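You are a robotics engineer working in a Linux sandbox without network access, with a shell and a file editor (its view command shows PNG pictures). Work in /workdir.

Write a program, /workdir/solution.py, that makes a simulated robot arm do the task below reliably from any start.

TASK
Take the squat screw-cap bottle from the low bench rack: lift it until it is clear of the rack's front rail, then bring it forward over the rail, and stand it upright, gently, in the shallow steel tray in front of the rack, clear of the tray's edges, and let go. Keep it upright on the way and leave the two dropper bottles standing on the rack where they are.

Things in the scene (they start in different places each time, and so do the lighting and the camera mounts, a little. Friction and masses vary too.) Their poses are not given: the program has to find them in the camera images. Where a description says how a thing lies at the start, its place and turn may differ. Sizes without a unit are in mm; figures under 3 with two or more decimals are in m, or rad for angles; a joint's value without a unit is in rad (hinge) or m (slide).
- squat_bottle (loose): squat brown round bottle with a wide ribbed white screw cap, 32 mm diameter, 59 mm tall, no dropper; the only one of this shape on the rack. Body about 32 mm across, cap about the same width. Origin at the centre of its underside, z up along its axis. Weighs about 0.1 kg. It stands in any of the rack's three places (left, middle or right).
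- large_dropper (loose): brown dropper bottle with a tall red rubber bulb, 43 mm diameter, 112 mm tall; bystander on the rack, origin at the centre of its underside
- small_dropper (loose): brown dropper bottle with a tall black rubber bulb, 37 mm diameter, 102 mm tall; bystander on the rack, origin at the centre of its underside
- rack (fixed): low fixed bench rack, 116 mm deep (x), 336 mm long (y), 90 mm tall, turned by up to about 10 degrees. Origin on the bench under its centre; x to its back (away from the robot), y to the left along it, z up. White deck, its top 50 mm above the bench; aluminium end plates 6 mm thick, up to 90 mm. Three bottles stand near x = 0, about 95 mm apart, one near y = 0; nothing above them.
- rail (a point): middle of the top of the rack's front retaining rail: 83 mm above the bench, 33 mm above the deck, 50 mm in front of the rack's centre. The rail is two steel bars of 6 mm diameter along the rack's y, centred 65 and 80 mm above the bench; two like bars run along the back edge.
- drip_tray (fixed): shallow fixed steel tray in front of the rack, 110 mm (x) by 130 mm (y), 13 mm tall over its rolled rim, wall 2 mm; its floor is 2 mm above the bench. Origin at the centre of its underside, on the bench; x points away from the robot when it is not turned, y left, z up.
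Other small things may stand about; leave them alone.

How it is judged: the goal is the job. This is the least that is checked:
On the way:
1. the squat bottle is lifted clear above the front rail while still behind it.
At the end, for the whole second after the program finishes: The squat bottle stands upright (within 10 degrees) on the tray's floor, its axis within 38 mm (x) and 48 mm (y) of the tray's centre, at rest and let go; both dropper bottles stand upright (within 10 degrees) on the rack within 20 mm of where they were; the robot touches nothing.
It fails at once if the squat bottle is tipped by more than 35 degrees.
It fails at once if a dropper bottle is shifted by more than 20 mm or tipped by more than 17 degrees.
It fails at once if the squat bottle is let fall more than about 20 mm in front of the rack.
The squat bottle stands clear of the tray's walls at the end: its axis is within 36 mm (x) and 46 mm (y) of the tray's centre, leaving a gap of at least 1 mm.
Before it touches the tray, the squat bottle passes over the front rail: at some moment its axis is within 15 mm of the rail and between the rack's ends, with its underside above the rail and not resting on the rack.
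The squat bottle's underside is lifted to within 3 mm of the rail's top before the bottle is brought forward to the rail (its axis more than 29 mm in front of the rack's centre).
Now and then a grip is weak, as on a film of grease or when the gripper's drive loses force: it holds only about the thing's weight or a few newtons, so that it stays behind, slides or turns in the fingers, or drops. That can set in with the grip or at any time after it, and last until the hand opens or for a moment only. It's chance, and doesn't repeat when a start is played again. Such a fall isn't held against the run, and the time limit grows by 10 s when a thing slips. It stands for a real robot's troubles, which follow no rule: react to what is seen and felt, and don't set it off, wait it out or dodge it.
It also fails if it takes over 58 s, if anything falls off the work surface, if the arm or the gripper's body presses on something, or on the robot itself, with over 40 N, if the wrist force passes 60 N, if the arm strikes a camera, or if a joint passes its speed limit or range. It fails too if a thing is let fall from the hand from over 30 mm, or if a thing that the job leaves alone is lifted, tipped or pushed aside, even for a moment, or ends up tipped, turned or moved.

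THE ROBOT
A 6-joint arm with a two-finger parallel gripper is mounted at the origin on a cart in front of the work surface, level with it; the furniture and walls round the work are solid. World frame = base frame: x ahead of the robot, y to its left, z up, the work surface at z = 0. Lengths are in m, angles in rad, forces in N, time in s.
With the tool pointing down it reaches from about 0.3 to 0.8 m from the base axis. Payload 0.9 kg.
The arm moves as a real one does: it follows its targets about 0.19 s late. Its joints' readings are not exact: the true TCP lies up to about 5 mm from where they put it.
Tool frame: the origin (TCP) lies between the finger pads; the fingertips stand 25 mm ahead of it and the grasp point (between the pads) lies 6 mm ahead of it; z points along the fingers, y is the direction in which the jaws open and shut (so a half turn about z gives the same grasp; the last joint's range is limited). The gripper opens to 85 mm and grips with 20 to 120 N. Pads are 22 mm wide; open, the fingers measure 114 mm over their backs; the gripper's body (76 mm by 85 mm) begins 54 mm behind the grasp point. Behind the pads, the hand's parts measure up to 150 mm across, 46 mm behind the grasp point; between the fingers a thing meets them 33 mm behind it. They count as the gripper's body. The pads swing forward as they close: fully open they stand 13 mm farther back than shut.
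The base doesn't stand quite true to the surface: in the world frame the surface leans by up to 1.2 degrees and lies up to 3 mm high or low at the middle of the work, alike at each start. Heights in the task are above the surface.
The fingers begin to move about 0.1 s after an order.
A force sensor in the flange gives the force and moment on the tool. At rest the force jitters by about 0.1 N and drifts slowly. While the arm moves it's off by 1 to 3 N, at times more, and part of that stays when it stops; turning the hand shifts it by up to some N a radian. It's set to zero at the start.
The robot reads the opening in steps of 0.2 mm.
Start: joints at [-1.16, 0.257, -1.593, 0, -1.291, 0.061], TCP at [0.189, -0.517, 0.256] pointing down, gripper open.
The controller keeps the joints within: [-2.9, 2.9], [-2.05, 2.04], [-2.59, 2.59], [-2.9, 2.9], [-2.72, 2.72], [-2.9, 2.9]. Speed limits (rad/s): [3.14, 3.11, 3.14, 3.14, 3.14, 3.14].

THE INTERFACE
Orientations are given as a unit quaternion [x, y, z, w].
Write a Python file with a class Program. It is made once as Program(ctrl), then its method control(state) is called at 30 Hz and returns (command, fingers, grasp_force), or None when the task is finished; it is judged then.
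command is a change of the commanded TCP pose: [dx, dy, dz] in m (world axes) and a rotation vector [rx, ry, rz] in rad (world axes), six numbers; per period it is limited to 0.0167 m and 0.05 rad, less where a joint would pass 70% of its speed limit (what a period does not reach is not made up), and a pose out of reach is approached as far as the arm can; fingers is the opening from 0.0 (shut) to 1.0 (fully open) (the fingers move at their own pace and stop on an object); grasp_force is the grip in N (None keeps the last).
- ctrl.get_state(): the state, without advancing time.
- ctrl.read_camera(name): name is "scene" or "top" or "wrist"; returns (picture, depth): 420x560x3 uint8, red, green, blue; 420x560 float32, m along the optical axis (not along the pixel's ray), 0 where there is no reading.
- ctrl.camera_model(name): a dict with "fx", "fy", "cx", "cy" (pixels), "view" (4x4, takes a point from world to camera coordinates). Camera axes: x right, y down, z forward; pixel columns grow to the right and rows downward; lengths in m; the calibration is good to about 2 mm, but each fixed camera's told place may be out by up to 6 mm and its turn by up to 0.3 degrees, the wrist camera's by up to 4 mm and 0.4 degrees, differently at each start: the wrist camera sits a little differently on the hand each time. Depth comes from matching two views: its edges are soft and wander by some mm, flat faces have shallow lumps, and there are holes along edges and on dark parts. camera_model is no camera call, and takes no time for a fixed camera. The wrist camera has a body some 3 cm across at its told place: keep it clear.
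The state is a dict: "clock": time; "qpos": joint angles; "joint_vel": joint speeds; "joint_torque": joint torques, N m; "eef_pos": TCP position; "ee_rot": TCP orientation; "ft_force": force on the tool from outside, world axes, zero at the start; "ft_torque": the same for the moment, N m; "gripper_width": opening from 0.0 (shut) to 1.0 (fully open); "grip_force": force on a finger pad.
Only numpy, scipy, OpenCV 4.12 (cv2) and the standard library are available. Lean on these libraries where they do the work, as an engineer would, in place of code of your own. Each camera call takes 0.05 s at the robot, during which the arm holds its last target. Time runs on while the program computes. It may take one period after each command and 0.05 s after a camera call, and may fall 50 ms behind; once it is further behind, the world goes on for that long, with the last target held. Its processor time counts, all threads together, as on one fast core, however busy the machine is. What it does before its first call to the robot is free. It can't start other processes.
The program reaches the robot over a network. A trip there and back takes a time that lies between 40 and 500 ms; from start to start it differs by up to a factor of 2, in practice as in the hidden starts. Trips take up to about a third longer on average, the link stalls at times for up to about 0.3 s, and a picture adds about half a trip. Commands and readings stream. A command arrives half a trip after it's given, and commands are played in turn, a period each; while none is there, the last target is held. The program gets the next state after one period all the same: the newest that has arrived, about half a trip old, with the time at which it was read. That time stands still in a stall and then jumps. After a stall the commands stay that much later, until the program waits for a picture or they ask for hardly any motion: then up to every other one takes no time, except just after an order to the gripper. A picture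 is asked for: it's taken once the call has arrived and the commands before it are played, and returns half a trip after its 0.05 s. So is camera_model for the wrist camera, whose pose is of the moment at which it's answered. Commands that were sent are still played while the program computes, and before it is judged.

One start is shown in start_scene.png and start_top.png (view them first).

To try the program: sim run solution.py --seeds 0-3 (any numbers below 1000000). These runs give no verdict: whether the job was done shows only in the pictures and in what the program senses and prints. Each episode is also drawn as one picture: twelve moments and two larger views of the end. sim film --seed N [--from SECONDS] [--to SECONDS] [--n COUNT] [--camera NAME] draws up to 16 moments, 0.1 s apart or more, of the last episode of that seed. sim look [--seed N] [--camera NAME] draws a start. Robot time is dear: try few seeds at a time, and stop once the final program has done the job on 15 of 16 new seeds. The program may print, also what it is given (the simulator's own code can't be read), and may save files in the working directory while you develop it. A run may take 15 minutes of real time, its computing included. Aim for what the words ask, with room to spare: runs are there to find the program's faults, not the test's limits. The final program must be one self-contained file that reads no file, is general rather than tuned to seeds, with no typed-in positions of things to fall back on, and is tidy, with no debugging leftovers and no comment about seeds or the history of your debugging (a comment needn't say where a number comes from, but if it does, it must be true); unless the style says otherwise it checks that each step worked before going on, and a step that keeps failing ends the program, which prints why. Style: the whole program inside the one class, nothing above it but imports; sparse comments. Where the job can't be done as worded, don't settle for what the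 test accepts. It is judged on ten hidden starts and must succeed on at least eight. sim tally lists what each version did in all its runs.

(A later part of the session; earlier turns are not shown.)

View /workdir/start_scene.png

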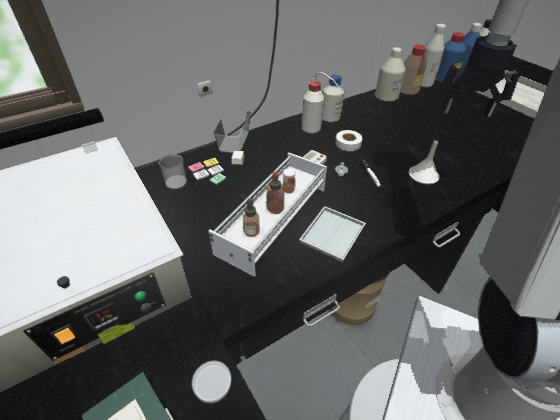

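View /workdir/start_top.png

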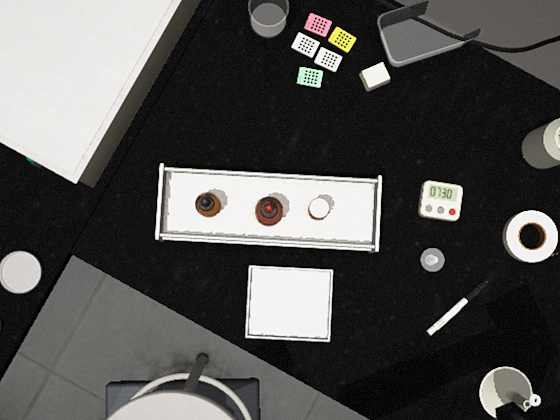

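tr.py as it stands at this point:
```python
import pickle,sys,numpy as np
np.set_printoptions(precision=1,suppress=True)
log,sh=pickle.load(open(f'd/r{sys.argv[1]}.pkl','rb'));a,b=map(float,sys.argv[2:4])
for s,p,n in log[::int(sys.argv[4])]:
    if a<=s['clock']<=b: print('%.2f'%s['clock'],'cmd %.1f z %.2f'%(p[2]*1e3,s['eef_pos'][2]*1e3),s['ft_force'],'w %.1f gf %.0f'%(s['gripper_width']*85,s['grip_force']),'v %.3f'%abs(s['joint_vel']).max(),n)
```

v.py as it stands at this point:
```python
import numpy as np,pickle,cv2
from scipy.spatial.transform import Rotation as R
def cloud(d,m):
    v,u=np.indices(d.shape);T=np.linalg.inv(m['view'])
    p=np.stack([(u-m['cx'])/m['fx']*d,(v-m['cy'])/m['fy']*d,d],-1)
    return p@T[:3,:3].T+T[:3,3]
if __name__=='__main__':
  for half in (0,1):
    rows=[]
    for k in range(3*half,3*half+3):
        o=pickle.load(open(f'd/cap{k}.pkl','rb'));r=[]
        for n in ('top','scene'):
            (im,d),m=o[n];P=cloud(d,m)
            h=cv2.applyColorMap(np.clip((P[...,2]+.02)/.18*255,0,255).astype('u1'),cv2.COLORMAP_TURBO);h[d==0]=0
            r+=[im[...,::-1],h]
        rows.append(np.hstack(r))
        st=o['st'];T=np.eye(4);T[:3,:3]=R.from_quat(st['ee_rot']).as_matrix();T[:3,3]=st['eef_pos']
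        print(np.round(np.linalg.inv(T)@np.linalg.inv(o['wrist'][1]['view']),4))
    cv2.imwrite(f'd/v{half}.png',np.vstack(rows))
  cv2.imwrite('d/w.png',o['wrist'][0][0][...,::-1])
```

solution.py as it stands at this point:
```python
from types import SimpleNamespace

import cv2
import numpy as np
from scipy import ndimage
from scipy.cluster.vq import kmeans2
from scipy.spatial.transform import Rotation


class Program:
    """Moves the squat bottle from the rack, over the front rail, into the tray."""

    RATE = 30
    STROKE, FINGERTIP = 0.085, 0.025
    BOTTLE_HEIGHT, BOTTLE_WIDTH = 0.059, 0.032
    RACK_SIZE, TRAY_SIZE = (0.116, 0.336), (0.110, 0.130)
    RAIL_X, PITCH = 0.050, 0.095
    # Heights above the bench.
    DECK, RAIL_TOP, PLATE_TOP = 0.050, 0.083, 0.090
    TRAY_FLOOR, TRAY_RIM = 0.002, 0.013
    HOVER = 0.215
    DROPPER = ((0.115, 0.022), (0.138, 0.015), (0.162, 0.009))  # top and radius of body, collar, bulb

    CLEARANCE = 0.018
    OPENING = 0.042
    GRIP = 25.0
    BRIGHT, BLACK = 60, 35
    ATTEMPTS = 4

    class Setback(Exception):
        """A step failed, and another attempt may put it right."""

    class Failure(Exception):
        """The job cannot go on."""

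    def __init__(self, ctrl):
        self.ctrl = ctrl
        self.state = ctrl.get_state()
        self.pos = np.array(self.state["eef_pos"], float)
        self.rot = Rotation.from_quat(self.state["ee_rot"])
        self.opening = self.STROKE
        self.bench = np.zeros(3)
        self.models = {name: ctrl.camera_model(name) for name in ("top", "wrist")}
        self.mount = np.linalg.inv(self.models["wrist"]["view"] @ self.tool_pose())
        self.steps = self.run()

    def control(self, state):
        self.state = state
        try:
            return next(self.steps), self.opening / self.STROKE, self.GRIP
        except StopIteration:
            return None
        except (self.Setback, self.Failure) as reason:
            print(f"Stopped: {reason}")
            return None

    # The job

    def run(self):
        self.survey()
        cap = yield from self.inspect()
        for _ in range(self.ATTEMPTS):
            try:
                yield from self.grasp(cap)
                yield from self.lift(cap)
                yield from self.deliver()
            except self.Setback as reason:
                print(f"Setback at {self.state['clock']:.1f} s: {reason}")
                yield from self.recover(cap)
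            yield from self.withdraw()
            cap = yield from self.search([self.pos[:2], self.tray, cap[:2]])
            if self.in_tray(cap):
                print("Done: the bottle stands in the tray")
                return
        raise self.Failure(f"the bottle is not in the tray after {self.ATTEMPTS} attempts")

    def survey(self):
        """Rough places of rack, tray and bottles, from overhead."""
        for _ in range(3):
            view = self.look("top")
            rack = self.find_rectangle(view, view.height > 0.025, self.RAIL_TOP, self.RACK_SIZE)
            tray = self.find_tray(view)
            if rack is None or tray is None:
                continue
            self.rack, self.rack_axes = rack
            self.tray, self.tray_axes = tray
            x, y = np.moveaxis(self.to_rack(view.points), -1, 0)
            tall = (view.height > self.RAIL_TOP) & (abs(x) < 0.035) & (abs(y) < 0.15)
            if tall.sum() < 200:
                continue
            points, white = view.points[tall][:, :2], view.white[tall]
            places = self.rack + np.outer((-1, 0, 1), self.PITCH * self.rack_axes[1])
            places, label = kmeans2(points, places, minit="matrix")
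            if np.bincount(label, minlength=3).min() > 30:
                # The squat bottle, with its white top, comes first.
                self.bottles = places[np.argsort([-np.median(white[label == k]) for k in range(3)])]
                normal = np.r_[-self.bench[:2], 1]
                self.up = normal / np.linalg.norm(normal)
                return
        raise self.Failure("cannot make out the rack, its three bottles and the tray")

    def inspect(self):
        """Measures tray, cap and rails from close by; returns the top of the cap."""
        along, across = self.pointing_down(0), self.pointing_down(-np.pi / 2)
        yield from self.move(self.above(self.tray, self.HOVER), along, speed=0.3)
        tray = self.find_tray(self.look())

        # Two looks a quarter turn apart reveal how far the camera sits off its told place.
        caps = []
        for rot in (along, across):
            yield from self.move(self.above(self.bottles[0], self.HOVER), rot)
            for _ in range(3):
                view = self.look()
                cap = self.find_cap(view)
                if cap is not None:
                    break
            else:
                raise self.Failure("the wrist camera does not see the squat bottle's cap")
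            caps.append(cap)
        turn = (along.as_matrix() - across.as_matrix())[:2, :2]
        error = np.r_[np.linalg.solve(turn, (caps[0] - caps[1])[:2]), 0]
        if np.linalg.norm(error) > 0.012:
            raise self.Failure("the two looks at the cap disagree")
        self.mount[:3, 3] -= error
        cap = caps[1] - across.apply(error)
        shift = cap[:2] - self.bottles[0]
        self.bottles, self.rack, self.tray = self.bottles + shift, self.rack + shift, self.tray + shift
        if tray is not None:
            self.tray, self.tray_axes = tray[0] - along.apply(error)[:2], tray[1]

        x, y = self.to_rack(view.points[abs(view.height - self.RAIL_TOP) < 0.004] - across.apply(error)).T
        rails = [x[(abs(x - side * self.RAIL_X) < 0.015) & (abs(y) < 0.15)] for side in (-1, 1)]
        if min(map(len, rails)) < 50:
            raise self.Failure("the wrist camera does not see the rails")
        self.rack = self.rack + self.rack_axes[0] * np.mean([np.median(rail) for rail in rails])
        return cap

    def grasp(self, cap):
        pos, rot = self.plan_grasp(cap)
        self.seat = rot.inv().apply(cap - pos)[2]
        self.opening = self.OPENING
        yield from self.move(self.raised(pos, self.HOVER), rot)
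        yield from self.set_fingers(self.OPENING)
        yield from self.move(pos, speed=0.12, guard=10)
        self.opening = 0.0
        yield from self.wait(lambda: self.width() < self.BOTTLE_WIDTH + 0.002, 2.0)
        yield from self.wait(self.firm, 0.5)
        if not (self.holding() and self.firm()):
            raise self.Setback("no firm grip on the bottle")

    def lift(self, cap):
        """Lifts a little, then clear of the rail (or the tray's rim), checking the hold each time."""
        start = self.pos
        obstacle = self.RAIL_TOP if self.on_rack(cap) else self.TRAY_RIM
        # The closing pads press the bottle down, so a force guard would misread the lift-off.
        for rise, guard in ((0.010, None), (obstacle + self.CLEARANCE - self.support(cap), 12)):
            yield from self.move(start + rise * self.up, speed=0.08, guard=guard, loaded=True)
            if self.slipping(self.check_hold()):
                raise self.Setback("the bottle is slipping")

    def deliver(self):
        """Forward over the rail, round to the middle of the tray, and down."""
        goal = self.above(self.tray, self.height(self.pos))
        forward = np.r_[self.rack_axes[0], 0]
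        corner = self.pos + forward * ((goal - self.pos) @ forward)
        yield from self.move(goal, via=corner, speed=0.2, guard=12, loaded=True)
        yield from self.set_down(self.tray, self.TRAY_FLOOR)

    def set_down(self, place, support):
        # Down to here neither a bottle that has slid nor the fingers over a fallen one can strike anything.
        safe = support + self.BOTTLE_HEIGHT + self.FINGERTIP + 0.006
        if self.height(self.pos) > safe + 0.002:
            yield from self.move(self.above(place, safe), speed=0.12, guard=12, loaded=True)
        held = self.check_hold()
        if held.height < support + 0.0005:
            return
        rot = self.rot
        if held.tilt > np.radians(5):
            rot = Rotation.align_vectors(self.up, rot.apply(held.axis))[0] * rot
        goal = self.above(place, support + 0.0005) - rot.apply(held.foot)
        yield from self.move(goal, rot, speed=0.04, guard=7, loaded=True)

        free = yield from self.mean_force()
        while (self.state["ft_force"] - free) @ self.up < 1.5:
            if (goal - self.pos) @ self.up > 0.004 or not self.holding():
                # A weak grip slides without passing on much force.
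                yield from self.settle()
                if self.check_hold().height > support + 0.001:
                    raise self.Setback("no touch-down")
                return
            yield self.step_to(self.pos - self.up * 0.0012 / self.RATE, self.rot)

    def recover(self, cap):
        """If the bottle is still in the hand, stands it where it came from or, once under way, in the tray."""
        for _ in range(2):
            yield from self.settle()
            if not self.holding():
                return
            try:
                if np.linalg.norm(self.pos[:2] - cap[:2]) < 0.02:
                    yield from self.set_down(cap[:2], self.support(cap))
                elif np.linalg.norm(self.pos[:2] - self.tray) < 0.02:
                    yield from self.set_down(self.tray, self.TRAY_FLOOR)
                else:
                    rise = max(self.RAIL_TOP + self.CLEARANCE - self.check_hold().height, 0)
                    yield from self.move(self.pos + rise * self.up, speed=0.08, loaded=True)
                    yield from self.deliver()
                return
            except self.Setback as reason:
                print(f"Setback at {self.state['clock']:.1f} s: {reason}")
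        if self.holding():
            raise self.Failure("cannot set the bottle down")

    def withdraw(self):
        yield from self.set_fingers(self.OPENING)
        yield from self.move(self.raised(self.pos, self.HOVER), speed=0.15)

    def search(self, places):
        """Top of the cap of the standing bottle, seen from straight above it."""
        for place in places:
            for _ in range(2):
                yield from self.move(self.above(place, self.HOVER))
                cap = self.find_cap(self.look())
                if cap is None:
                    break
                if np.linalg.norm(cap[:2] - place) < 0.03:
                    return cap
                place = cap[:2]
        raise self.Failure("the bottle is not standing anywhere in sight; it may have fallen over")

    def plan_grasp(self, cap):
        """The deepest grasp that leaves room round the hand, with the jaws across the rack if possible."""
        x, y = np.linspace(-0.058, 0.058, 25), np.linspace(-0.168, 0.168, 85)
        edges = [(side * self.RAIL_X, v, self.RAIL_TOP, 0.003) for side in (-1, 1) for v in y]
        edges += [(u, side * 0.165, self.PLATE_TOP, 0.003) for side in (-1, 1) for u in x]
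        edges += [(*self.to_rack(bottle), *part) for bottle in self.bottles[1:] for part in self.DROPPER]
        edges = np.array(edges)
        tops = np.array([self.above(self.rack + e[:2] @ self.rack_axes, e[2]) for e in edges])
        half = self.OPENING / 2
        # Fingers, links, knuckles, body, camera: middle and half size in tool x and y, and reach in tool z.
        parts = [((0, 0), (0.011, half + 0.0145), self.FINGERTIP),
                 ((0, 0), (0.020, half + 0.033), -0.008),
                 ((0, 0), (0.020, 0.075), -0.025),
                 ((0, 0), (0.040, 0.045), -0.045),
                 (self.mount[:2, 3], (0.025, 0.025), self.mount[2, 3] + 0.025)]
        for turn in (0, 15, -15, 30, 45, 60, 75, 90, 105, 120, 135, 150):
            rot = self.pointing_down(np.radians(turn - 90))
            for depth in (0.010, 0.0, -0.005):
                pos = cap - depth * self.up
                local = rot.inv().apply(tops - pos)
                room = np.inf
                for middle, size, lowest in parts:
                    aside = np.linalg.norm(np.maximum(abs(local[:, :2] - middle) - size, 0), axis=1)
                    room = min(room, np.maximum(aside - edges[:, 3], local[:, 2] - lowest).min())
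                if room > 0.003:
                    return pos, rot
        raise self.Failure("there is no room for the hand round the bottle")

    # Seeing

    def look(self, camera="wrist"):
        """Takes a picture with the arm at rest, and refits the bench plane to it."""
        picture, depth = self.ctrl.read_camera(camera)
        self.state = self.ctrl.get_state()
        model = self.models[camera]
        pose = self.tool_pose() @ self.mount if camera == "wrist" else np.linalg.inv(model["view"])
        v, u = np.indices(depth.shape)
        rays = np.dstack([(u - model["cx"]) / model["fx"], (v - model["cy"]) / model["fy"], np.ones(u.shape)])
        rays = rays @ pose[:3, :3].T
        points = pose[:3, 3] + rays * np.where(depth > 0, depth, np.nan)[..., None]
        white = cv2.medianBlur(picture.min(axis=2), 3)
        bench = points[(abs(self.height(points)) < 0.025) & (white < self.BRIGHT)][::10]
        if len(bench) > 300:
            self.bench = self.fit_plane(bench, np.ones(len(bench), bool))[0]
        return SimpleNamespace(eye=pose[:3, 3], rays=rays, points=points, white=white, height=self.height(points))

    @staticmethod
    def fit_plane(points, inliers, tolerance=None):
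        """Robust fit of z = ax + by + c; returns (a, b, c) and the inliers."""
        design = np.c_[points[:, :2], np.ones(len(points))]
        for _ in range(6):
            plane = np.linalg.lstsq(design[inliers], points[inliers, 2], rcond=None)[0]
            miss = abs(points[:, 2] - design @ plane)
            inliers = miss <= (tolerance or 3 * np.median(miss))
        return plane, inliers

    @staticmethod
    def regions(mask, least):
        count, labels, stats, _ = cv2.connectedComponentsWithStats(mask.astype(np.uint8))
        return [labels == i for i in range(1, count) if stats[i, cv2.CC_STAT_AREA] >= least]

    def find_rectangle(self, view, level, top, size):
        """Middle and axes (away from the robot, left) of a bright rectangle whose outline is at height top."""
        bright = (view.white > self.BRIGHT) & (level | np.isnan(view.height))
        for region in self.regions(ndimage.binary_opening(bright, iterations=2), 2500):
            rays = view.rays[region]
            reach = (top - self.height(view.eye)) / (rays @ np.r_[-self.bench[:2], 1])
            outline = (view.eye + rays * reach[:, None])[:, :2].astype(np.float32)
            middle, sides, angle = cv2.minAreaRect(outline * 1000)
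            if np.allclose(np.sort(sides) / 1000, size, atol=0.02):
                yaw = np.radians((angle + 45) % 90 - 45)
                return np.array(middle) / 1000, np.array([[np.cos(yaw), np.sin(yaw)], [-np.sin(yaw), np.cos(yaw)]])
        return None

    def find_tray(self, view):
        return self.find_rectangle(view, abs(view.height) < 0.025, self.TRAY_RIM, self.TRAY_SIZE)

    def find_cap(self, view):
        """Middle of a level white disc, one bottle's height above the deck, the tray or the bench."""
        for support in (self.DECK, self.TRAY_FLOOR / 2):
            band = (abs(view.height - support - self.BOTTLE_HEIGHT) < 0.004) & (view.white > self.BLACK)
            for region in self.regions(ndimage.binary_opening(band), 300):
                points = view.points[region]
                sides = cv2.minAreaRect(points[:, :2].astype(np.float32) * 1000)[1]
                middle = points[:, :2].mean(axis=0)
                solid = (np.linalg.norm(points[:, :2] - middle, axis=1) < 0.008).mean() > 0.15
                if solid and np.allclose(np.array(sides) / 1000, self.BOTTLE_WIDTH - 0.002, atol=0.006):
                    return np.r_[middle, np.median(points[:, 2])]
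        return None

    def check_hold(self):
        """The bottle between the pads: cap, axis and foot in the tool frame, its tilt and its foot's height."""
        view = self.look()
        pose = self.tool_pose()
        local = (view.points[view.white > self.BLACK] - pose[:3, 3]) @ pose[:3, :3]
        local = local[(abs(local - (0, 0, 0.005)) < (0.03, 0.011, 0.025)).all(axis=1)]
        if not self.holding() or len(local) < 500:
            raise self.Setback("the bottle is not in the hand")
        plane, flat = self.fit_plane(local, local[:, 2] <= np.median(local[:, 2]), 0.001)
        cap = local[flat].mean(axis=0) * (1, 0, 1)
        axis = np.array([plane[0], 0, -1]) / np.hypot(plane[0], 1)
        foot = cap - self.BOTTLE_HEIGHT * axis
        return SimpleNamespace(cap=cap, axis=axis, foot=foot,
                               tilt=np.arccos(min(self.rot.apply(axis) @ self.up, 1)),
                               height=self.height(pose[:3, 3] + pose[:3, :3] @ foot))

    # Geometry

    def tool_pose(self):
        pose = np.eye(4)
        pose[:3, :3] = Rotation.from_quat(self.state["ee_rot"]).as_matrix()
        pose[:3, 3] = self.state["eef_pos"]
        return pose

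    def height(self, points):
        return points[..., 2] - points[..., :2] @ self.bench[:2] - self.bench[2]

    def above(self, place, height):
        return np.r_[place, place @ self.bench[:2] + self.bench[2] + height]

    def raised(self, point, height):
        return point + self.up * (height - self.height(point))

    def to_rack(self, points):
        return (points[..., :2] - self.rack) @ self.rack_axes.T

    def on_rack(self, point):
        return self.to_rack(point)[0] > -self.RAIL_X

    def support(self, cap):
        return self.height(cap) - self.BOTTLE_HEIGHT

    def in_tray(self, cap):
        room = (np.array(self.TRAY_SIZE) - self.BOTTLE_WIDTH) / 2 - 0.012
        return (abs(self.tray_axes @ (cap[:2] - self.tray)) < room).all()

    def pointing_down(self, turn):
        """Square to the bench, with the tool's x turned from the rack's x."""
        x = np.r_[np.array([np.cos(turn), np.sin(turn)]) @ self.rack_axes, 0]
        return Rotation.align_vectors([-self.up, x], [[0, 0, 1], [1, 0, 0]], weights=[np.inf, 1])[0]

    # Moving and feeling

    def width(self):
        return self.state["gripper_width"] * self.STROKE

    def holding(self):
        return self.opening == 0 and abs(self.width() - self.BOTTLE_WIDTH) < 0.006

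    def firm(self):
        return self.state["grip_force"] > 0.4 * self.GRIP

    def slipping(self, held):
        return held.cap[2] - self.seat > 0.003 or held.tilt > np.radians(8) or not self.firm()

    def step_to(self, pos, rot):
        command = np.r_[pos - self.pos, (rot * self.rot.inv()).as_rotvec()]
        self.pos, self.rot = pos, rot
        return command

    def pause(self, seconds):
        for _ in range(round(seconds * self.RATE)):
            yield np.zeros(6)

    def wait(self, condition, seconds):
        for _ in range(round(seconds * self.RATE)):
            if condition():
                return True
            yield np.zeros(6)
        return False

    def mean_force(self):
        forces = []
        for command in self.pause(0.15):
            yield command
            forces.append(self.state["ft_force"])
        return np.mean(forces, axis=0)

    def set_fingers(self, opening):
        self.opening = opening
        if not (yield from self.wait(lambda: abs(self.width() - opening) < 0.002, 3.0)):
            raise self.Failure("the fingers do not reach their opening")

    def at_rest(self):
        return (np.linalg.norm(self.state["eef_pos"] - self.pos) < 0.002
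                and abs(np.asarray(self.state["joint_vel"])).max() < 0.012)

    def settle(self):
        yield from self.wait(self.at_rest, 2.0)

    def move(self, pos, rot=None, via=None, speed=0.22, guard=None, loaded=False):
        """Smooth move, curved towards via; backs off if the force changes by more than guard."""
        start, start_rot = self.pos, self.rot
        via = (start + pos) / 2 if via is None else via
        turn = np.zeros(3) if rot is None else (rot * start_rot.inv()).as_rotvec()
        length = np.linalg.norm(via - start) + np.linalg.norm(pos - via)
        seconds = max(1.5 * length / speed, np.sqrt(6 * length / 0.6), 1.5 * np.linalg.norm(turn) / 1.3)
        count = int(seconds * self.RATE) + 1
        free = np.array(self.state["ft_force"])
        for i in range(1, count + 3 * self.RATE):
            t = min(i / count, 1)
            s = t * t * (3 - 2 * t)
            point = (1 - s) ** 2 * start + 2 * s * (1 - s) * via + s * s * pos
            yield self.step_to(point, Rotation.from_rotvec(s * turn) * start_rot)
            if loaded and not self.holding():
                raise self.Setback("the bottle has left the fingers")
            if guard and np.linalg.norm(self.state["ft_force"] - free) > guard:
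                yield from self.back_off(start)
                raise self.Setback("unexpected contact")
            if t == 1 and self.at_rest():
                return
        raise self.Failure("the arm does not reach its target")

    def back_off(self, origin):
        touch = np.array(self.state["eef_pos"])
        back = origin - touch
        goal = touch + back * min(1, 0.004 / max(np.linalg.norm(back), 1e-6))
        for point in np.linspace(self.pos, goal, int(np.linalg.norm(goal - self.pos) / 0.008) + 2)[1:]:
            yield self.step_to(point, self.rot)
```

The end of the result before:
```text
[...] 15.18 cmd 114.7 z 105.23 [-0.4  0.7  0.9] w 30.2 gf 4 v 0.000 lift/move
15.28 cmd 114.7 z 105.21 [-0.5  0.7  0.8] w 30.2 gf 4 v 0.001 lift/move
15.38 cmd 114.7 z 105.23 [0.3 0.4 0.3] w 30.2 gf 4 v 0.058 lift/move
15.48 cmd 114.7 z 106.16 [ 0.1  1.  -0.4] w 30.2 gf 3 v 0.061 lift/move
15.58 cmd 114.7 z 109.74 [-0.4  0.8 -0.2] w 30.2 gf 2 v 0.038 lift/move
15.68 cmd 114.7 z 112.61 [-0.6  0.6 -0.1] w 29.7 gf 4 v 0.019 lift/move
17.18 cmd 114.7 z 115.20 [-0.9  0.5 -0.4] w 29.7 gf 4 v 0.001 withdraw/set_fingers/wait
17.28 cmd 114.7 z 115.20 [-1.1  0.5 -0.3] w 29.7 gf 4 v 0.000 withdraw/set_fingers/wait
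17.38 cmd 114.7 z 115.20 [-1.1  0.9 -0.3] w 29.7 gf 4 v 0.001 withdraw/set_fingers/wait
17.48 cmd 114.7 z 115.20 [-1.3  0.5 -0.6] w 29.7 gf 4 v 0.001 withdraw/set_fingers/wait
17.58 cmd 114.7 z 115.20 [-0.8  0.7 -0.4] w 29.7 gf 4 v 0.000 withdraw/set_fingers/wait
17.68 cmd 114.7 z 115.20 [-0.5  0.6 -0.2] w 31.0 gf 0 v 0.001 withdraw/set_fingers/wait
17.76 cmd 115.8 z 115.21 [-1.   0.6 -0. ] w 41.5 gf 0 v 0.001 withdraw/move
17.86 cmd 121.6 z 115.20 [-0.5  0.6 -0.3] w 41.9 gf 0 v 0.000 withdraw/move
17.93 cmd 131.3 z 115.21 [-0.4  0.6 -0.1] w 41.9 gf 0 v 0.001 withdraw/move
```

```bash
cd /workdir; cat > ed.py <<'E'
s=open('solution.py').read()
def rep(a,b):
    global s
    assert s.count(a)==1,(a,s.count(a)); s=s.replace(a,b)
def cut(a,b,new):
    global s
    i=s.index(a); j=s.index(b,i); s=s[:i]+new+s[j:]
rep("from scipy.spatial.transform","from scipy.interpolate import BPoly\nfrom scipy.spatial.transform")
rep('''        if not (self.holding() and self.firm()):''','''        if not self.firm():''')
rep("speed=0.08, guard=guard, loaded=True)","speed=0.08, guard=guard, hold=self.firm)")
cut("    def deliver(self):","    def withdraw(self):",'''    def deliver(self):
        """Forward over the rail, round to the middle of the tray, and down."""
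        over = self.above(self.tray, self.height(self.pos))
        forward = np.r_[self.rack_axes[0], 0]
        corner = self.pos + forward * ((over - self.pos) @ forward)
        yield from self.move(self.approach(self.tray, self.TRAY_FLOOR), via=(corner, over),
                             speed=0.25, guard=12, hold=self.holding)
        yield from self.set_down(self.tray, self.TRAY_FLOOR)

    def set_down(self, place, support):
        held = self.check_hold()
        if self.slipping(held) and held.height > support + 0.014:
            # Slowly, until the fingers could no longer land on the cap if the bottle fell out.
            yield from self.move(self.pos - 0.012 * self.up, speed=0.01, guard=7, hold=self.holding)
            held = self.check_hold()
        if held.height < support + 0.001:
            return
        rot = self.rot
        if held.tilt > np.radians(5):
            rot = Rotation.align_vectors(self.up, rot.apply(held.axis))[0] * rot
        goal = self.above(place, support + 0.0005) - rot.apply(held.foot)
        yield from self.move(goal, rot, speed=0.015 if self.slipping(held) else 0.04, guard=7,
                             hold=self.firm if self.firm() else self.holding)

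        free = yield from self.mean_force()
        while self.firm() and (goal - self.pos) @ self.up < 0.004:
            if (self.state["ft_force"] - free) @ self.up > 1.5:
                return
            yield self.step_to(self.pos - self.up * 0.0012 / self.RATE, self.rot)
        # A weak grip passes on too little force to feel the touch, so look instead.
        yield from self.wait(self.at_rest, 1.0)
        if self.check_hold().height > support + 0.002:
            raise self.Setback("no touch-down")

    def recover(self, cap):
        """If the bottle is still in the hand, stands it where it came from or, once under way, in the tray."""
        for _ in range(3):
            if not self.holding():
                return
            try:
                for place, support in ((cap[:2], self.support(cap)), (self.tray, self.TRAY_FLOOR)):
                    if np.linalg.norm(self.pos[:2] - place) < 0.02:
                        yield from self.move(self.approach(place, support), speed=0.12, hold=self.holding)
                        yield from self.set_down(place, support)
                        return
                yield from self.wait(self.at_rest, 2.0)
                rise = max(self.RAIL_TOP + self.CLEARANCE - self.check_hold().height, 0)
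                yield from self.move(self.pos + rise * self.up, speed=0.08, hold=self.holding)
                yield from self.deliver()
                return
            except self.Setback as reason:
                print(f"Setback at {self.state['clock']:.1f} s: {reason}")
        if self.holding():
            raise self.Failure("cannot set the bottle down")

''')
rep('''    def pointing_down(''','''    def approach(self, place, support):
        """TCP place with the fingertips just above a standing bottle, so safe however far it has slid."""
        safe = support + self.BOTTLE_HEIGHT + self.FINGERTIP + 0.006
        return self.above(place, min(safe, self.height(self.pos)))

    def pointing_down(''')
rep('''        return self.state["grip_force"] > 0.4''','''        return self.holding() and self.state["grip_force"] > 0.4''')
cut("    def settle(self):","    def back_off",'''    def move(self, pos, rot=None, via=(), speed=0.22, guard=None, hold=None):
        """Smooth move, curved towards the via points, while hold() is true and the force changes less than guard."""
        start, start_rot = self.pos, self.rot
        corners = np.array([start, *via, pos])
        path = BPoly(corners[:, None], [0, 1])
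        turn = np.zeros(3) if rot is None else (rot * start_rot.inv()).as_rotvec()
        length = np.linalg.norm(np.diff(corners, axis=0), axis=1).sum()
        seconds = max(1.5 * length / speed, np.sqrt(10 * length), 1.15 * np.linalg.norm(turn))
        count = int(seconds * self.RATE) + 1
        free = np.array(self.state["ft_force"])
        for i in range(1, count + 3 * self.RATE):
            t = min(i / count, 1)
            s = t * t * (3 - 2 * t)
            yield self.step_to(path(s), Rotation.from_rotvec(s * turn) * start_rot)
            if hold and not hold():
                raise self.Setback("the grip has gone weak" if self.holding() else "the bottle has left the fingers")
            if guard and np.linalg.norm(self.state["ft_force"] - free) > guard:
                yield from self.back_off(start)
                raise self.Setback("unexpected contact")
            if t == 1 and self.at_rest():
                return
        raise self.Failure("the arm does not reach its target")

''')
rep("rack = self.find_rectangle(view, view.height > 0.025, self.RAIL_TOP, self.RACK_SIZE)","rack = self.find_rectangle(view, (0.025, 0.12), self.RAIL_TOP, self.RACK_SIZE)")
rep("self.find_rectangle(view, abs(view.height) < 0.025, self.TRAY_RIM","self.find_rectangle(view, (-0.025, 0.025), self.TRAY_RIM")
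cut("    def find_rectangle(","    def find_tray(",'''    def find_rectangle(self, view, heights, top, size):
        """Middle and axes (away from the robot, left) of a bright rectangle whose outline is at height top."""
        level = ~((view.height < heights[0]) | (view.height > heights[1]))
        # Stricter passes part it from anything that it touches in the picture.
        for bright, neck in ((self.BRIGHT, 5), (self.BRIGHT, 15), (2 * self.BRIGHT, 15)):
            mask = ((view.white > bright) & level).astype(np.uint8)
            for region in self.regions(mask, neck, 2500):
                rays = view.rays[region]
                reach = (top - self.height(view.eye)) / (rays @ np.r_[-self.bench[:2], 1])
                middle, sides, angle = self.bounding_box(view.eye + rays * reach[:, None])
                if np.allclose(np.sort(sides), size, atol=0.02):
                    yaw = np.radians((angle + 45) % 90 - 45)
                    return middle, np.array([[np.cos(yaw), np.sin(yaw)], [-np.sin(yaw), np.cos(yaw)]])
        return None

''')
rep("mask = ((view.white > bright) & level).astype(np.uint8)\n            for region in self.regions(mask, neck, 2500):","for region in self.regions((view.white > bright) & level, neck, 2500):")
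cut("    @staticmethod\n    def regions(","    def find_rectangle(",'''    @staticmethod
    def regions(mask, neck, least):
        """Connected parts of at least this many pixels, after removing what is narrower than neck."""
        kernel = cv2.getStructuringElement(cv2.MORPH_ELLIPSE, (neck, neck))
        mask = cv2.morphologyEx(mask.astype(np.uint8), cv2.MORPH_OPEN, kernel)
        count, labels, stats, _ = cv2.connectedComponentsWithStats(mask)
        return [labels == i for i in range(1, count) if stats[i, cv2.CC_STAT_AREA] >= least]

    @staticmethod
    def bounding_box(points):
        middle, sides, angle = cv2.minAreaRect(points[:, :2].astype(np.float32) * 1000)
        return np.array(middle) / 1000, np.array(sides) / 1000, angle

''')
rep("self.regions(ndimage.binary_opening(band), 300)","self.regions(band, 3, 300)")
rep("sides = cv2.minAreaRect(points[:, :2].astype(np.float32) * 1000)[1]","sides = self.bounding_box(points)[1]")
rep("np.allclose(np.array(sides) / 1000, self.BOTTLE_WIDTH","np.allclose(sides, self.BOTTLE_WIDTH")
rep("from scipy import ndimage\n","")
open('solution.py','w').write(s)
E
python3 ed.py; grep -n "loaded\|settle" solution.py; cat solution.py hook.py > dev.py
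cat > off.py <<'E'
import pickle,numpy as np,glob
from solution import Program
np.set_printoptions(precision=1,suppress=True)
for k in range(6):
    o=pickle.load(open(f'd/cap{k}.pkl','rb'))
    for gain in (1,.6,1.5):
        class C:
            def get_state(s): return o['st']
            def camera_model(s,n): return o[n][1]
            def read_camera(s,n): return np.clip(o[n][0][0]*float(gain),0,255).astype('u1'),o[n][0][1]
        p=Program(C()); p.survey(); print(k,gain,p.rack*1e3,p.tray*1e3,p.to_rack(p.bottles).ravel()*1e3)
# the strict passes alone, on all saved overhead views
from types import SimpleNamespace as N
for f in sorted(glob.glob('d/r*.pkl')):
    t,w,h=pickle.load(open(f,'rb'))[1][0];h=h.astype('f4');r=[]
    for b,n in ((60,5),(60,15),(120,15)):
        import cv2
        r.append([tuple(int(v*1.52) for v in sorted(cv2.minAreaRect(np.argwhere(g).astype('f4'))[1])) for g in p.regions((w>b)&~((h<.025)|(h>.12)),n,2500)])
    print(f,r)
E
python3 off.py
```

```text
0 1 [ 559.3 -172.2] [ 419.6 -196. ] [  1.3 -90.1   3.   88.9  -7.   -2.2]
0 0.6 [ 558.1 -171.7] [ 419.4 -195.8] [  2.4 -90.7   4.2  88.4  -5.9  -2.7]
0 1.5 [ 558.6 -172.3] [ 419.4 -195.8] [  2.  -90.    3.7  89.   -6.3  -2.1]
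1 1 [ 623.6 -200.3] [ 474.6 -235.1] [   0.1   95.6    7.6    5.5    8.8 -102.4]
1 0.6 [ 624.4 -200.5] [ 474.4 -235.1] [  -0.7   95.6    6.9    5.5    8.  -102.4]
1 1.5 [ 624.1 -200.4] [ 474.8 -235. ] [  -0.5   95.6    7.2    5.6    8.6 -102.3]
2 1 [ 525.1 -221.9] [ 389.3 -305.4] [ -3.3   1.3  -2.4 -94.1   1.7  90.5]
2 0.6 [ 524.7 -217.1] [ 389.5 -305.4] [ -3.6  -3.4  -2.4 -98.8   1.2  85.7]
2 1.5 [ 524.9 -221.5] [ 389.3 -305.5] [ -3.1   0.9  -2.  -94.5   1.7  90.1]
3 1 [ 571.1 -176.9] [ 424.5 -206.5] [  7.4  99.7   5.8  -5.3  -3.5 -92.3]
3 0.6 [ 569.1 -181.7] [ 424.5 -206.7] [  8.7 104.7   7.2  -0.2  -2.1 -87.3]
3 1.5 [ 570.2 -176.9] [ 424.5 -206.6] [  8.4  99.8   6.7  -5.2  -2.7 -92.2]
4 1 [ 505.2 -198.4] [ 356.7 -248.1] [  2.4  -3.1   2.5 -92.8   4.3  91.3]
4 0.6 [ 505.4 -198.3] [ 356.7 -248.1] [  2.3  -3.2   2.4 -93.    4.1  91.1]
4 1.5 [ 504.9 -198.3] [ 356.7 -248.1] [  2.7  -3.2   2.8 -92.9   4.6  91.2]
5 1 [ 591.6 -179. ] [ 448.2 -189.7] [  2.   93.2  -5.8  -3.2   2.1 -91.9]
5 0.6 [ 591.6 -178.4] [ 448.1 -189.5] [  1.9  92.7  -5.8  -3.7   2.2 -92.5]
5 1.5 [ 591.5 -179. ] [ 448.  -189.5] [  2.1  93.2  -5.8  -3.2   2.2 -91.9]
d/r0643.pkl [[(116, 343)], [(112, 322)], [(103, 319)]]
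d/r0856.pkl [[(113, 336)], [(110, 329)], [(106, 314)]]
d/r1193.pkl [[(117, 342)], [(113, 342)], [(111, 329)]]
d/r1291.pkl [[(116, 342)], [(111, 321)], [(110, 320)]]
d/r2389.pkl [[(116, 333)], [(111, 333)], [(104, 311)]]
d/r3739.pkl [[(114, 334)], [(110, 323)], [(102, 312)]]
d/r6098.pkl [[(115, 341)], [(111, 331)], [(101, 318)]]
d/r6269.pkl [[(119, 340)], [(113, 340)], [(101, 322)]]
d/r8325.pkl [[(114, 335)], [(110, 327)], [(109, 314)]]
d/r8533.pkl [[(113, 333)], [(110, 314)], [(109, 311)]]
d/r8971.pkl [[(248, 420)], [(126, 368)], [(108, 318)]]
d/r9536.pkl [[(114, 332)], [(110, 332)], [(94, 310)]]
```

```bash
cd /workdir; python3 - <<'E'
s=open('solution.py').read()
a="                if np.allclose(np.sort(sides), size, atol=0.02):\n"
assert a in s
s=s.replace(a,"                if all(0.85 * true < seen < true + 0.016 for seen, true in zip(sorted(sides), size)):\n")
open('solution.py','w').write(s)
E
python3 off.py | head -18 | wc -l; cat solution.py hook.py > dev.py; sim run dev.py --seeds 13-18
```

```text
18
seed 13: ran (29.56 s, 0.05 s of it while the program computed)
  peaks (forces smoothed over 0.04 s; joint_speed as a share of its limit): {'wrist_N': 7.55, 'joint_speed': 0.39}
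  printed:
      9.9 plan: in rack [ 4.1 10.9] tray [-141.  -37.] depth 10 x [-0. -1.] mount [ 73.  -14.8]
      15.4 held (array([-0.4, -0. , -9. ]), 'tilt 1.3', 'foot h 58.9') w 30.2 gf 25
      17.4 held (array([-0.5, -0. , -9. ]), 'tilt 1.0', 'foot h 100.5') w 30.2 gf 25
      20.3 held (array([-0.5, -0. , -9.1]), 'tilt 1.1', 'foot h 44.2') w 30.2 gf 25
      28.0 cap ('tray', array([-1.2, -0.4]), 'h 60.2')
    Done: the bottle stands in the tray
    d/r8971.pkl set-down Fz 8.2 grip min/max [24.4 24.9]
seed 14: ran (31.81 s, 0.06 s of it while the program computed)
  peaks (forces smoothed over 0.04 s; joint_speed as a share of its limit): {'wrist_N': 10.04, 'joint_speed': 0.39}
  printed:
      10.6 plan: in rack [ 0.3 59.3] tray [-140.  -61.] depth 10 x [ 0. -1.] mount [ 74.5 -13.2]
      16.2 held (array([-0. ,  0. , -8.8]), 'tilt 1.5', 'foot h 58.7') w 29.5 gf 25
      18.4 held (array([ 0. ,  0. , -8.8]), 'tilt 1.6', 'foot h 100.6') w 29.5 gf 25
      21.9 held (array([-0.1,  0. , -8.9]), 'tilt 1.6', 'foot h 42.9') w 29.5 gf 25
      30.2 cap ('tray', array([-0.9, -1.6]), 'h 60.0')
    Done: the bottle stands in the tray
    d/r1431.pkl set-down Fz 11.1 grip min/max [11.5 24.8]
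seed 15: ran (30.56 s, 0.13 s of it while the program computed)
  peaks (forces smoothed over 0.04 s; joint_speed as a share of its limit): {'wrist_N': 8.17, 'joint_speed': 0.39}
  printed:
      10.7 plan: in rack [-0.3 76.6] tray [-145.    1.] depth 10 x [-0. -1.] mount [74.  -8.8]
      16.0 held (array([ 0.9,  0. , -9.3]), 'tilt 0.4', 'foot h 59.1') w 30.6 gf 25
      18.2 held (array([ 1. ,  0. , -9.3]), 'tilt 0.6', 'foot h 100.7') w 30.6 gf 25
      21.2 held (array([ 0.8,  0. , -9.3]), 'tilt 0.7', 'foot h 42.8') w 30.6 gf 25
      29.0 cap ('tray', array([-0.1, -0.1]), 'h 60.5')
    Done: the bottle stands in the tray
    d/r7224.pkl set-down Fz 9.0 grip min/max [24.3 25. ]
seed 16: ran (26.96 s, 0.1 s of it while the program computed)
  peaks (forces smoothed over 0.04 s; joint_speed as a share of its limit): {'wrist_N': 8.7, 'joint_speed': 0.39}
  printed:
      9.1 plan: in rack [-2.  10.8] tray [-149.  -50.] depth 10 x [-0. -1.] mount [ 76.  -12.2]
      13.8 held (array([ 0.7,  0. , -9.1]), 'tilt 0.8', 'foot h 58.7') w 30.4 gf 25
      15.6 held (array([ 0.6,  0. , -9.1]), 'tilt 0.8', 'foot h 100.5') w 30.4 gf 25
      18.3 held (array([ 0.8,  0. , -9.1]), 'tilt 1.1', 'foot h 43.7') w 30.4 gf 25
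      25.5 cap ('tray', array([-0.7, -0.5]), 'h 60.3')
    Done: the bottle stands in the tray
    d/r0030.pkl set-down Fz 8.4 grip min/max [24.3 27.2]
seed 17: ran (33.57 s)
  peaks (forces smoothed over 0.04 s; joint_speed as a share of its limit): {'wrist_N': 6.93, 'joint_speed': 0.39}
  printed:
      10.2 plan: in rack [ -1.9 -87.3] tray [-144.  -88.] depth 10 x [-0. -1.] mount [ 70.9 -12.4]
      16.0 held (array([-0.3, -0. , -9.5]), 'tilt 2.0', 'foot h 59.2') w 29.1 gf 25
      18.1 held (array([-0.4, -0. , -9.5]), 'tilt 1.7', 'foot h 100.8') w 29.1 gf 25
      20.9 held (array([-0.5, -0. , -5. ]), 'tilt 1.3', 'foot h 39.8') w 28.7 gf 26
      23.7 held (array([-0.6, -0. , -5. ]), 'tilt 1.5', 'foot h 27.7') w 28.7 gf 26
      32.1 cap ('tray', array([ 1.8, -2.3]), 'h 60.5')
    Done: the bottle stands in the tray
    d/r7959.pkl set-down Fz 8.0 grip min/max [18.5 26.1]
seed 18: ran (31.81 s, 0.05 s of it while the program computed)
  peaks (forces smoothed over 0.04 s; joint_speed as a share of its limit): {'wrist_N': 9.55, 'joint_speed': 0.39}
  printed:
      11.1 plan: in rack [   0.  -106.8] tray [-144.  -28.] depth 10 x [-0. -1.] mount [ 76.  -13.5]
      17.0 held (array([ 0.1, -0. , -9.6]), 'tilt 0.9', 'foot h 59.6') w 30.2 gf 25
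      19.2 held (array([ 0.1, -0. , -9.6]), 'tilt 0.8', 'foot h 100.9') w 30.2 gf 25
      22.4 held (array([ 0.1, -0. , -9.6]), 'tilt 1.0', 'foot h 44.0') w 30.2 gf 25
      30.2 cap ('tray', array([ 0.2, -0. ]), 'h 60.5')
    Done: the bottle stands in the tray
    d/r1310.pkl set-down Fz 11.1 grip min/max [24.3 26. ]
seed 13 drawn, picture: /workdir/pics/film_31_13.png
seed 14 drawn, picture: /workdir/pics/film_31_14.png
seed 15 drawn, picture: /workdir/pics/film_31_15.png
seed 16 drawn, picture: /workdir/pics/film_31_16.png
seed 17 drawn, picture: /workdir/pics/film_31_17.png
seed 18 drawn, picture: /workdir/pics/film_31_18.png
6 run
```

```bash
cd /workdir; cat > injA.py <<'E'

_B2 = Program
class Program(_B2):
    weak=0
    def control(s, st):
        if s.weak==0 and s.opening==0 and s.log and 'lift' in s.log[-1][2] and s.height(s.pos)>0.148: s.weak=1; print('  inject %.1f'%st['clock'])
        if s.weak==1 and s.opening>0: s.weak=2
        return super().control(st)
    def firm(s): return s.weak!=1 and super().firm()
E
cat > injB.py <<'E'

_B2 = Program
class Program(_B2):
    once=0
    def deliver(s):
        if s.once: yield from super().deliver(); return
        s.once=1; t=s.to_rack(s.tray)
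        p=s.rack+np.array([-0.112,t[1]+0.10])@s.rack_axes
        yield from s.move(s.above(p,s.height(s.pos)))
        yield from s.move(s.pos,s.pointing_down(0.8))
        yield from s.move(s.approach(p,0),guard=10)
        yield from s.set_down(p,0)
E
cat dev.py injA.py > i1.py; cat dev.py injB.py > i2.py; (cat dev.py inj.py; echo "COND='\"set_down\" in n'; DUR=8") > i3.py
sim run i1.py --seeds 20 ; sim run i2.py --seeds 3; sim run i3.py --seeds 22
```

```text
seed 20: ran (60.68 s, 0.07 s of it while the program computed)
  peaks (forces smoothed over 0.04 s; joint_speed as a share of its limit): {'wrist_N': 10.34, 'joint_speed': 0.39}
  printed:
      9.2 plan: in rack [  3.6 108.2] tray [-152.  -56.] depth 10 x [-0. -1.] mount [ 73.5 -12.2]
      14.0 held (array([-0.5,  0. , -9.3]), 'tilt 1.9', 'foot h 59.0') w 30.2 gf 25
      inject 14.7
    Setback at 14.7 s: the grip has gone weak
      16.2 held (array([-0.7,  0. , -8.2]), 'tilt 0.0', 'foot h 89.3') w 29.5 gf 25
      18.5 held (array([-0.7,  0. , -8.2]), 'tilt 0.1', 'foot h 77.3') w 29.5 gf 25
      22.1 held (array([-0.7,  0. , -8.2]), 'tilt 0.1', 'foot h 50.3') w 29.5 gf 25
      25.0 cap ('tray', array([153.1, 162.2]), 'h 108.5')
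      25.0 plan: in rack [  1.4 106.8] tray [-152.  -56.] depth 10 x [-0. -1.] mount [ 73.5 -12.2]
      29.8 held (array([ 0.1,  0. , -9.2]), 'tilt 1.3', 'foot h 59.0') w 29.5 gf 25
      31.8 held (array([ 0.2,  0. , -6.6]), 'tilt 1.1', 'foot h 98.1') w 29.1 gf 29
    Setback at 31.8 s: the bottle is slipping
      33.2 held (array([ 0.1,  0. , -6.6]), 'tilt 0.9', 'foot h 87.9') w 29.1 gf 29
      36.0 held (array([ 0. ,  0. , -6.6]), 'tilt 1.3', 'foot h 75.7') w 29.1 gf 29
      42.9 cap ('tray', array([151.9, 160.3]), 'h 108.5')
      42.9 plan: in rack [  0.2 104.9] tray [-152.  -56.] depth 10 x [-0. -1.] mount [ 73.5 -12.2]
      46.9 held (array([ 0.3,  0. , -9.2]), 'tilt 1.1', 'foot h 59.1') w 29.5 gf 25
      48.8 held (array([ 0.3,  0. , -9.2]), 'tilt 1.1', 'foot h 100.6') w 29.5 gf 25
      52.2 held (array([ 0.3,  0. , -9.2]), 'tilt 1.2', 'foot h 42.4') w 29.5 gf 25
      59.2 cap ('tray', array([-1.2, -1.2]), 'h 60.4')
    Done: the bottle stands in the tray
    d/r4265.pkl set-down Fz 8.6 grip min/max [23.7 30.8]
seed 20 drawn, picture: /workdir/pics/film_32_20.png
1 run
seed 3: ran (48.66 s, 0.06 s of it while the program computed)
  peaks (forces smoothed over 0.04 s; joint_speed as a share of its limit): {'wrist_N': 8.25, 'joint_speed': 0.39}
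  printed:
      8.9 plan: in rack [  0.1 -92.5] tray [-144.  -23.] depth 10 x [-0. -1.] mount [ 73.8 -12.5]
      13.6 held (array([ 0.3,  0. , -9.3]), 'tilt 0.4', 'foot h 59.0') w 30.2 gf 25
      15.4 held (array([ 0.5,  0. , -9.3]), 'tilt 0.0', 'foot h 100.6') w 30.2 gf 25
      22.7 held (array([ 0.4,  0. , -9.3]), 'tilt 0.0', 'foot h 42.2') w 30.2 gf 25
      29.6 cap ('tray', array([23.8, 99.8]), 'h 58.6')
      29.6 plan: in rack [-112.9   75.2] tray [-144.  -23.] depth -5 x [-0. -1.] mount [ 73.8 -12.5]
      37.5 held (array([0.2, 0. , 5.9]), 'tilt 1.7', 'foot h 9.0') w 28.2 gf 24
      38.9 held (array([0.3, 0. , 5.9]), 'tilt 2.0', 'foot h 30.5') w 28.2 gf 24
      41.0 held (array([0.3, 0. , 5.9]), 'tilt 2.0', 'foot h 27.5') w 28.2 gf 24
      47.2 cap ('tray', array([ 0.2, -1.4]), 'h 60.5')
    Done: the bottle stands in the tray
    d/r0856.pkl set-down Fz 8.3 grip min/max [24.  24.9]
seed 3 drawn, picture: /workdir/pics/film_33_3.png
1 run
seed 22: ran (27.31 s)
  peaks (forces smoothed over 0.04 s; joint_speed as a share of its limit): {'wrist_N': 45.81, 'joint_speed': 0.39}
  printed:
      10.5 plan: in rack [ 3.2 87. ] tray [-146.   -2.] depth 10 x [ 0. -1.] mount [ 74.7 -13. ]
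      15.9 held (array([-0.3, -0. , -9.4]), 'tilt 1.3', 'foot h 59.2') w 30.4 gf 25
      18.1 held (array([-0.2, -0. , -9.3]), 'tilt 1.3', 'foot h 100.8') w 30.4 gf 25
      21.4 held (array([-0.3, -0. , -9.4]), 'tilt 1.2', 'foot h 44.0') w 30.4 gf 25
      inject at 20.7
    Setback at 21.9 s: the grip has gone weak
    Setback at 22.3 s: the bottle has left the fingers
      25.8 cap ('tray', array([3. , 0.1]), 'h 60.3')
    Done: the bottle stands in the tray
    d/r8210.pkl set-down Fz 45.0 grip min/max [10.3 24.9]
seed 22 drawn, picture: /workdir/pics/film_34_22.png
1 run
```

```bash
cd /workdir; python3 tr.py 8210 20.5 24 2; python3 tr.py 4265 14.3 16.3 3;python3 tr.py 7959 18 21 4
```

```text
20.52 cmd 94.8 z 97.74 [-0.2  0.4 -0.4] w 30.4 gf 25 v 0.050 deliver/move
20.58 cmd 94.8 z 96.64 [-0.   0.1 -0.6] w 30.4 gf 25 v 0.029 deliver/move
20.64 cmd 94.8 z 96.18 [-0.2  0.3 -0.5] w 30.4 gf 25 v 0.020 deliver/move
20.69 cmd 94.8 z 95.97 [ 0.2  0.5 -0.4] w 30.4 gf 25 v 0.012 deliver/move
21.43 cmd 94.6 z 95.33 [ 0.   0.3 -0.5] w 30.4 gf 25 v 0.001 deliver/set_down/move
21.50 cmd 93.9 z 95.32 [-0.1  0.1 -0.4] w 30.4 gf 25 v 0.001 deliver/set_down/move
21.57 cmd 92.9 z 95.33 [-0.2  0.2 -0.4] w 30.4 gf 25 v 0.001 deliver/set_down/move
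21.63 cmd 91.6 z 95.32 [-0.2  0.3 -0.5] w 30.4 gf 25 v 0.002 deliver/set_down/move
21.68 cmd 90.0 z 95.32 [-0.   0.4 -0.3] w 30.4 gf 25 v 0.001 deliver/set_down/move
21.74 cmd 88.1 z 95.31 [-0.   0.2 -0.2] w 30.4 gf 25 v 0.001 deliver/set_down/move
21.83 cmd 86.0 z 95.32 [-0.2  0.3 -0.3] w 30.4 gf 25 v 0.002 deliver/set_down/move
21.89 cmd 83.8 z 95.31 [-0.3  0.4 -0.3] w 30.8 gf 10 v 0.001 deliver/set_down/move
21.93 cmd 83.8 z 95.28 [0.1 0.1 0.4] w 33.4 gf 0 v 0.007 recover/move
21.97 cmd 83.8 z 95.25 [-0.1  0.5  0.5] w 33.4 gf 0 v 0.011 recover/move
22.06 cmd 83.8 z 94.82 [-0.   0.3  0.5] w 33.6 gf 0 v 0.019 recover/move
22.17 cmd 83.8 z 93.49 [-0.2  0.5  0.6] w 33.6 gf 0 v 0.030 recover/move
22.23 cmd 83.8 z 92.48 [-0.7  0.   0.2] w 27.6 gf 0 v 0.042 recover/move
22.29 cmd 83.8 z 91.04 [-0.5  0.5  0.6] w 17.8 gf 0 v 0.050 withdraw/set_fingers/wait
22.33 cmd 83.8 z 90.00 [-0.5  0.2  0.9] w 11.6 gf 0 v 0.055 withdraw/set_fingers/wait
22.41 cmd 83.8 z 89.09 [-2.5  1.8 32.5] w 1.1 gf 17 v 0.013 withdraw/set_fingers/wait
22.48 cmd 83.8 z 89.01 [-6.6  1.8 39.3] w 0.2 gf 20 v 0.003 withdraw/set_fingers/wait
22.56 cmd 83.8 z 89.00 [-8.3  2.3 44.7] w 0.2 gf 22 v 0.007 withdraw/set_fingers/wait
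22.63 cmd 83.8 z 88.99 [-7.8  2.2 44.3] w 0.2 gf 22 v 0.038 withdraw/set_fingers/wait
22.69 cmd 83.8 z 88.97 [-6.5  2.  45.5] w 0.2 gf 23 v 0.019 withdraw/set_fingers/wait
22.76 cmd 83.8 z 88.96 [-6.5  2.2 45.7] w 0.2 gf 23 v 0.003 withdraw/set_fingers/wait
22.77 cmd 83.8 z 88.96 [-6.6  2.3 45.6] w 0.2 gf 23 v 0.002 withdraw/set_fingers/wait
22.84 cmd 83.8 z 89.16 [ 3.   3.6 40.3] w 8.1 gf 20 v 0.099 withdraw/set_fingers/wait
22.97 cmd 83.8 z 88.43 [ 1.4 -0.2 13.2] w 27.0 gf 6 v 0.033 withdraw/set_fingers/wait
23.03 cmd 83.8 z 85.79 [-0.5  0.5  0.2] w 37.0 gf 0 v 0.044 withdraw/set_fingers/wait
23.08 cmd 84.0 z 84.42 [0.1 0.  0. ] w 41.7 gf 0 v 0.026 withdraw/move
23.16 cmd 85.9 z 83.83 [-0.4 -0.   0. ] w 41.9 gf 0 v 0.004 withdraw/move
23.23 cmd 89.5 z 83.80 [-0.1  0.1 -0.2] w 41.9 gf 0 v 0.000 withdraw/move
23.27 cmd 94.6 z 83.80 [-0.3 -0.2  0.2] w 41.9 gf 0 v 0.001 withdraw/move
23.36 cmd 100.9 z 83.81 [0.  0.1 0.5] w 41.9 gf 0 v 0.009 withdraw/move
23.41 cmd 108.4 z 83.80 [-0.1  0.2 -0. ] w 41.9 gf 0 v 0.006 withdraw/move
23.47 cmd 116.8 z 83.81 [-0.3 -0.   0.2] w 41.9 gf 0 v 0.004 withdraw/move
23.56 cmd 125.8 z 83.80 [-0.4  0.1  0.3] w 41.9 gf 0 v 0.009 withdraw/move
23.62 cmd 135.4 z 83.80 [-0.3  0.2  0.7] w 41.9 gf 0 v 0.017 withdraw/move
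23.70 cmd 145.3 z 83.81 [ 0.  -0.1  0.3] w 41.9 gf 0 v 0.054 withdraw/move
23.77 cmd 155.2 z 84.38 [-0.  -0.1 -0.5] w 41.9 gf 0 v 0.091 withdraw/move
23.83 cmd 165.1 z 86.80 [-0.8  0.5 -0.4] w 41.9 gf 0 v 0.124 withdraw/move
23.89 cmd 174.7 z 90.86 [-0.7  0.3 -0.1] w 41.9 gf 0 v 0.156 withdraw/move
23.96 cmd 183.7 z 97.33 [-0.   0.3 -0.4] w 41.9 gf 0 v 0.198 withdraw/move
14.34 cmd 133.1 z 115.47 [ 1.1  0.3 -1.6] w 30.2 gf 25 v 0.001 lift/move
14.47 cmd 140.9 z 116.01 [ 0.9  0.1 -1.6] w 30.2 gf 25 v 0.034 lift/move
14.55 cmd 148.0 z 117.81 [ 0.9  0.4 -2.3] w 30.2 gf 25 v 0.065 lift/move
14.65 cmd 153.4 z 121.77 [ 1.1 -0.  -1.9] w 30.2 gf 25 v 0.097 lift/move
14.76 cmd 153.6 z 127.89 [ 1.6 -0.2 -1.6] w 30.2 gf 25 v 0.133 recover/move
14.84 cmd 149.6 z 133.65 [ 0.9  0.5 -1.3] w 30.2 gf 25 v 0.147 recover/move
14.96 cmd 146.2 z 142.10 [ 1.3  0.3 -1.4] w 30.2 gf 25 v 0.144 recover/move
15.02 cmd 145.9 z 146.01 [ 1.3  0.2 -1.5] w 30.2 gf 25 v 0.131 recover/move
15.15 cmd 145.9 z 152.21 [ 1.   0.  -1.1] w 29.5 gf 25 v 0.038 recover/move
15.24 cmd 145.9 z 152.66 [ 1.6 -0.1 -1.4] w 29.5 gf 25 v 0.002 recover/move
15.36 cmd 145.9 z 152.62 [ 1.   0.2 -0.9] w 29.5 gf 25 v 0.061 recover/move
15.46 cmd 145.9 z 151.46 [ 1.1  0.3 -0.9] w 29.5 gf 25 v 0.031 recover/move
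15.53 cmd 145.9 z 149.75 [ 1.1  0.4 -1.2] w 29.5 gf 25 v 0.025 recover/move
15.62 cmd 145.9 z 148.21 [ 0.7  0.  -1.3] w 29.5 gf 25 v 0.014 recover/move
16.19 cmd 145.9 z 146.55 [ 1.8  0.2 -1. ] w 29.5 gf 25 v 0.001 recover/set_down/move
16.29 cmd 145.7 z 146.51 [ 1.5  0.  -0.9] w 29.5 gf 25 v 0.001 recover/set_down/move
18.17 cmd 153.7 z 154.21 [ 0.6  0.5 -1.7] w 29.1 gf 25 v 0.001 deliver/move
18.30 cmd 153.7 z 154.22 [ 0.3  0.7 -1.6] w 29.1 gf 25 v 0.001 deliver/move
18.44 cmd 153.5 z 154.23 [ 0.5  0.5 -1.6] w 29.1 gf 25 v 0.001 deliver/move
18.58 cmd 152.6 z 154.32 [ 0.7  0.5 -1.9] w 29.1 gf 25 v 0.008 deliver/move
18.68 cmd 150.0 z 155.64 [ 0.9 -0.  -0.5] w 29.1 gf 25 v 0.129 deliver/move
18.80 cmd 144.6 z 154.97 [ 1.1 -0.4 -1.4] w 29.1 gf 25 v 0.410 deliver/move
18.98 cmd 135.7 z 155.23 [ 1.2 -0.3 -0.8] w 29.1 gf 25 v 0.637 deliver/move
19.12 cmd 123.9 z 155.44 [ 1.4 -0.3 -1.9] w 29.1 gf 25 v 0.659 deliver/move
19.23 cmd 111.3 z 154.75 [ 0.7 -0.  -1.1] w 29.1 gf 25 v 0.568 deliver/move
19.35 cmd 101.1 z 152.26 [ 0.4  0.9 -1. ] w 29.1 gf 25 v 0.435 deliver/move
19.53 cmd 96.9 z 143.58 [ 0.6 -0.3 -0.6] w 29.1 gf 25 v 0.246 deliver/move
19.62 cmd 96.9 z 136.92 [ 1.2  0.1 -0.3] w 29.1 gf 20 v 0.176 deliver/move
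19.79 cmd 96.9 z 125.83 [ 0.7  0.1 -0.6] w 28.7 gf 26 v 0.183 deliver/move
19.90 cmd 96.9 z 115.25 [ 0.4  0.4 -1.2] w 28.7 gf 26 v 0.162 deliver/move
20.06 cmd 96.9 z 102.72 [-0.   0.2 -1. ] w 28.7 gf 26 v 0.085 deliver/move
20.18 cmd 96.9 z 99.06 [ 0.7 -0.2 -0.4] w 28.7 gf 26 v 0.032 deliver/move
20.30 cmd 96.9 z 98.30 [ 0.4  0.3 -0.6] w 28.7 gf 26 v 0.012 deliver/set_down/move
```

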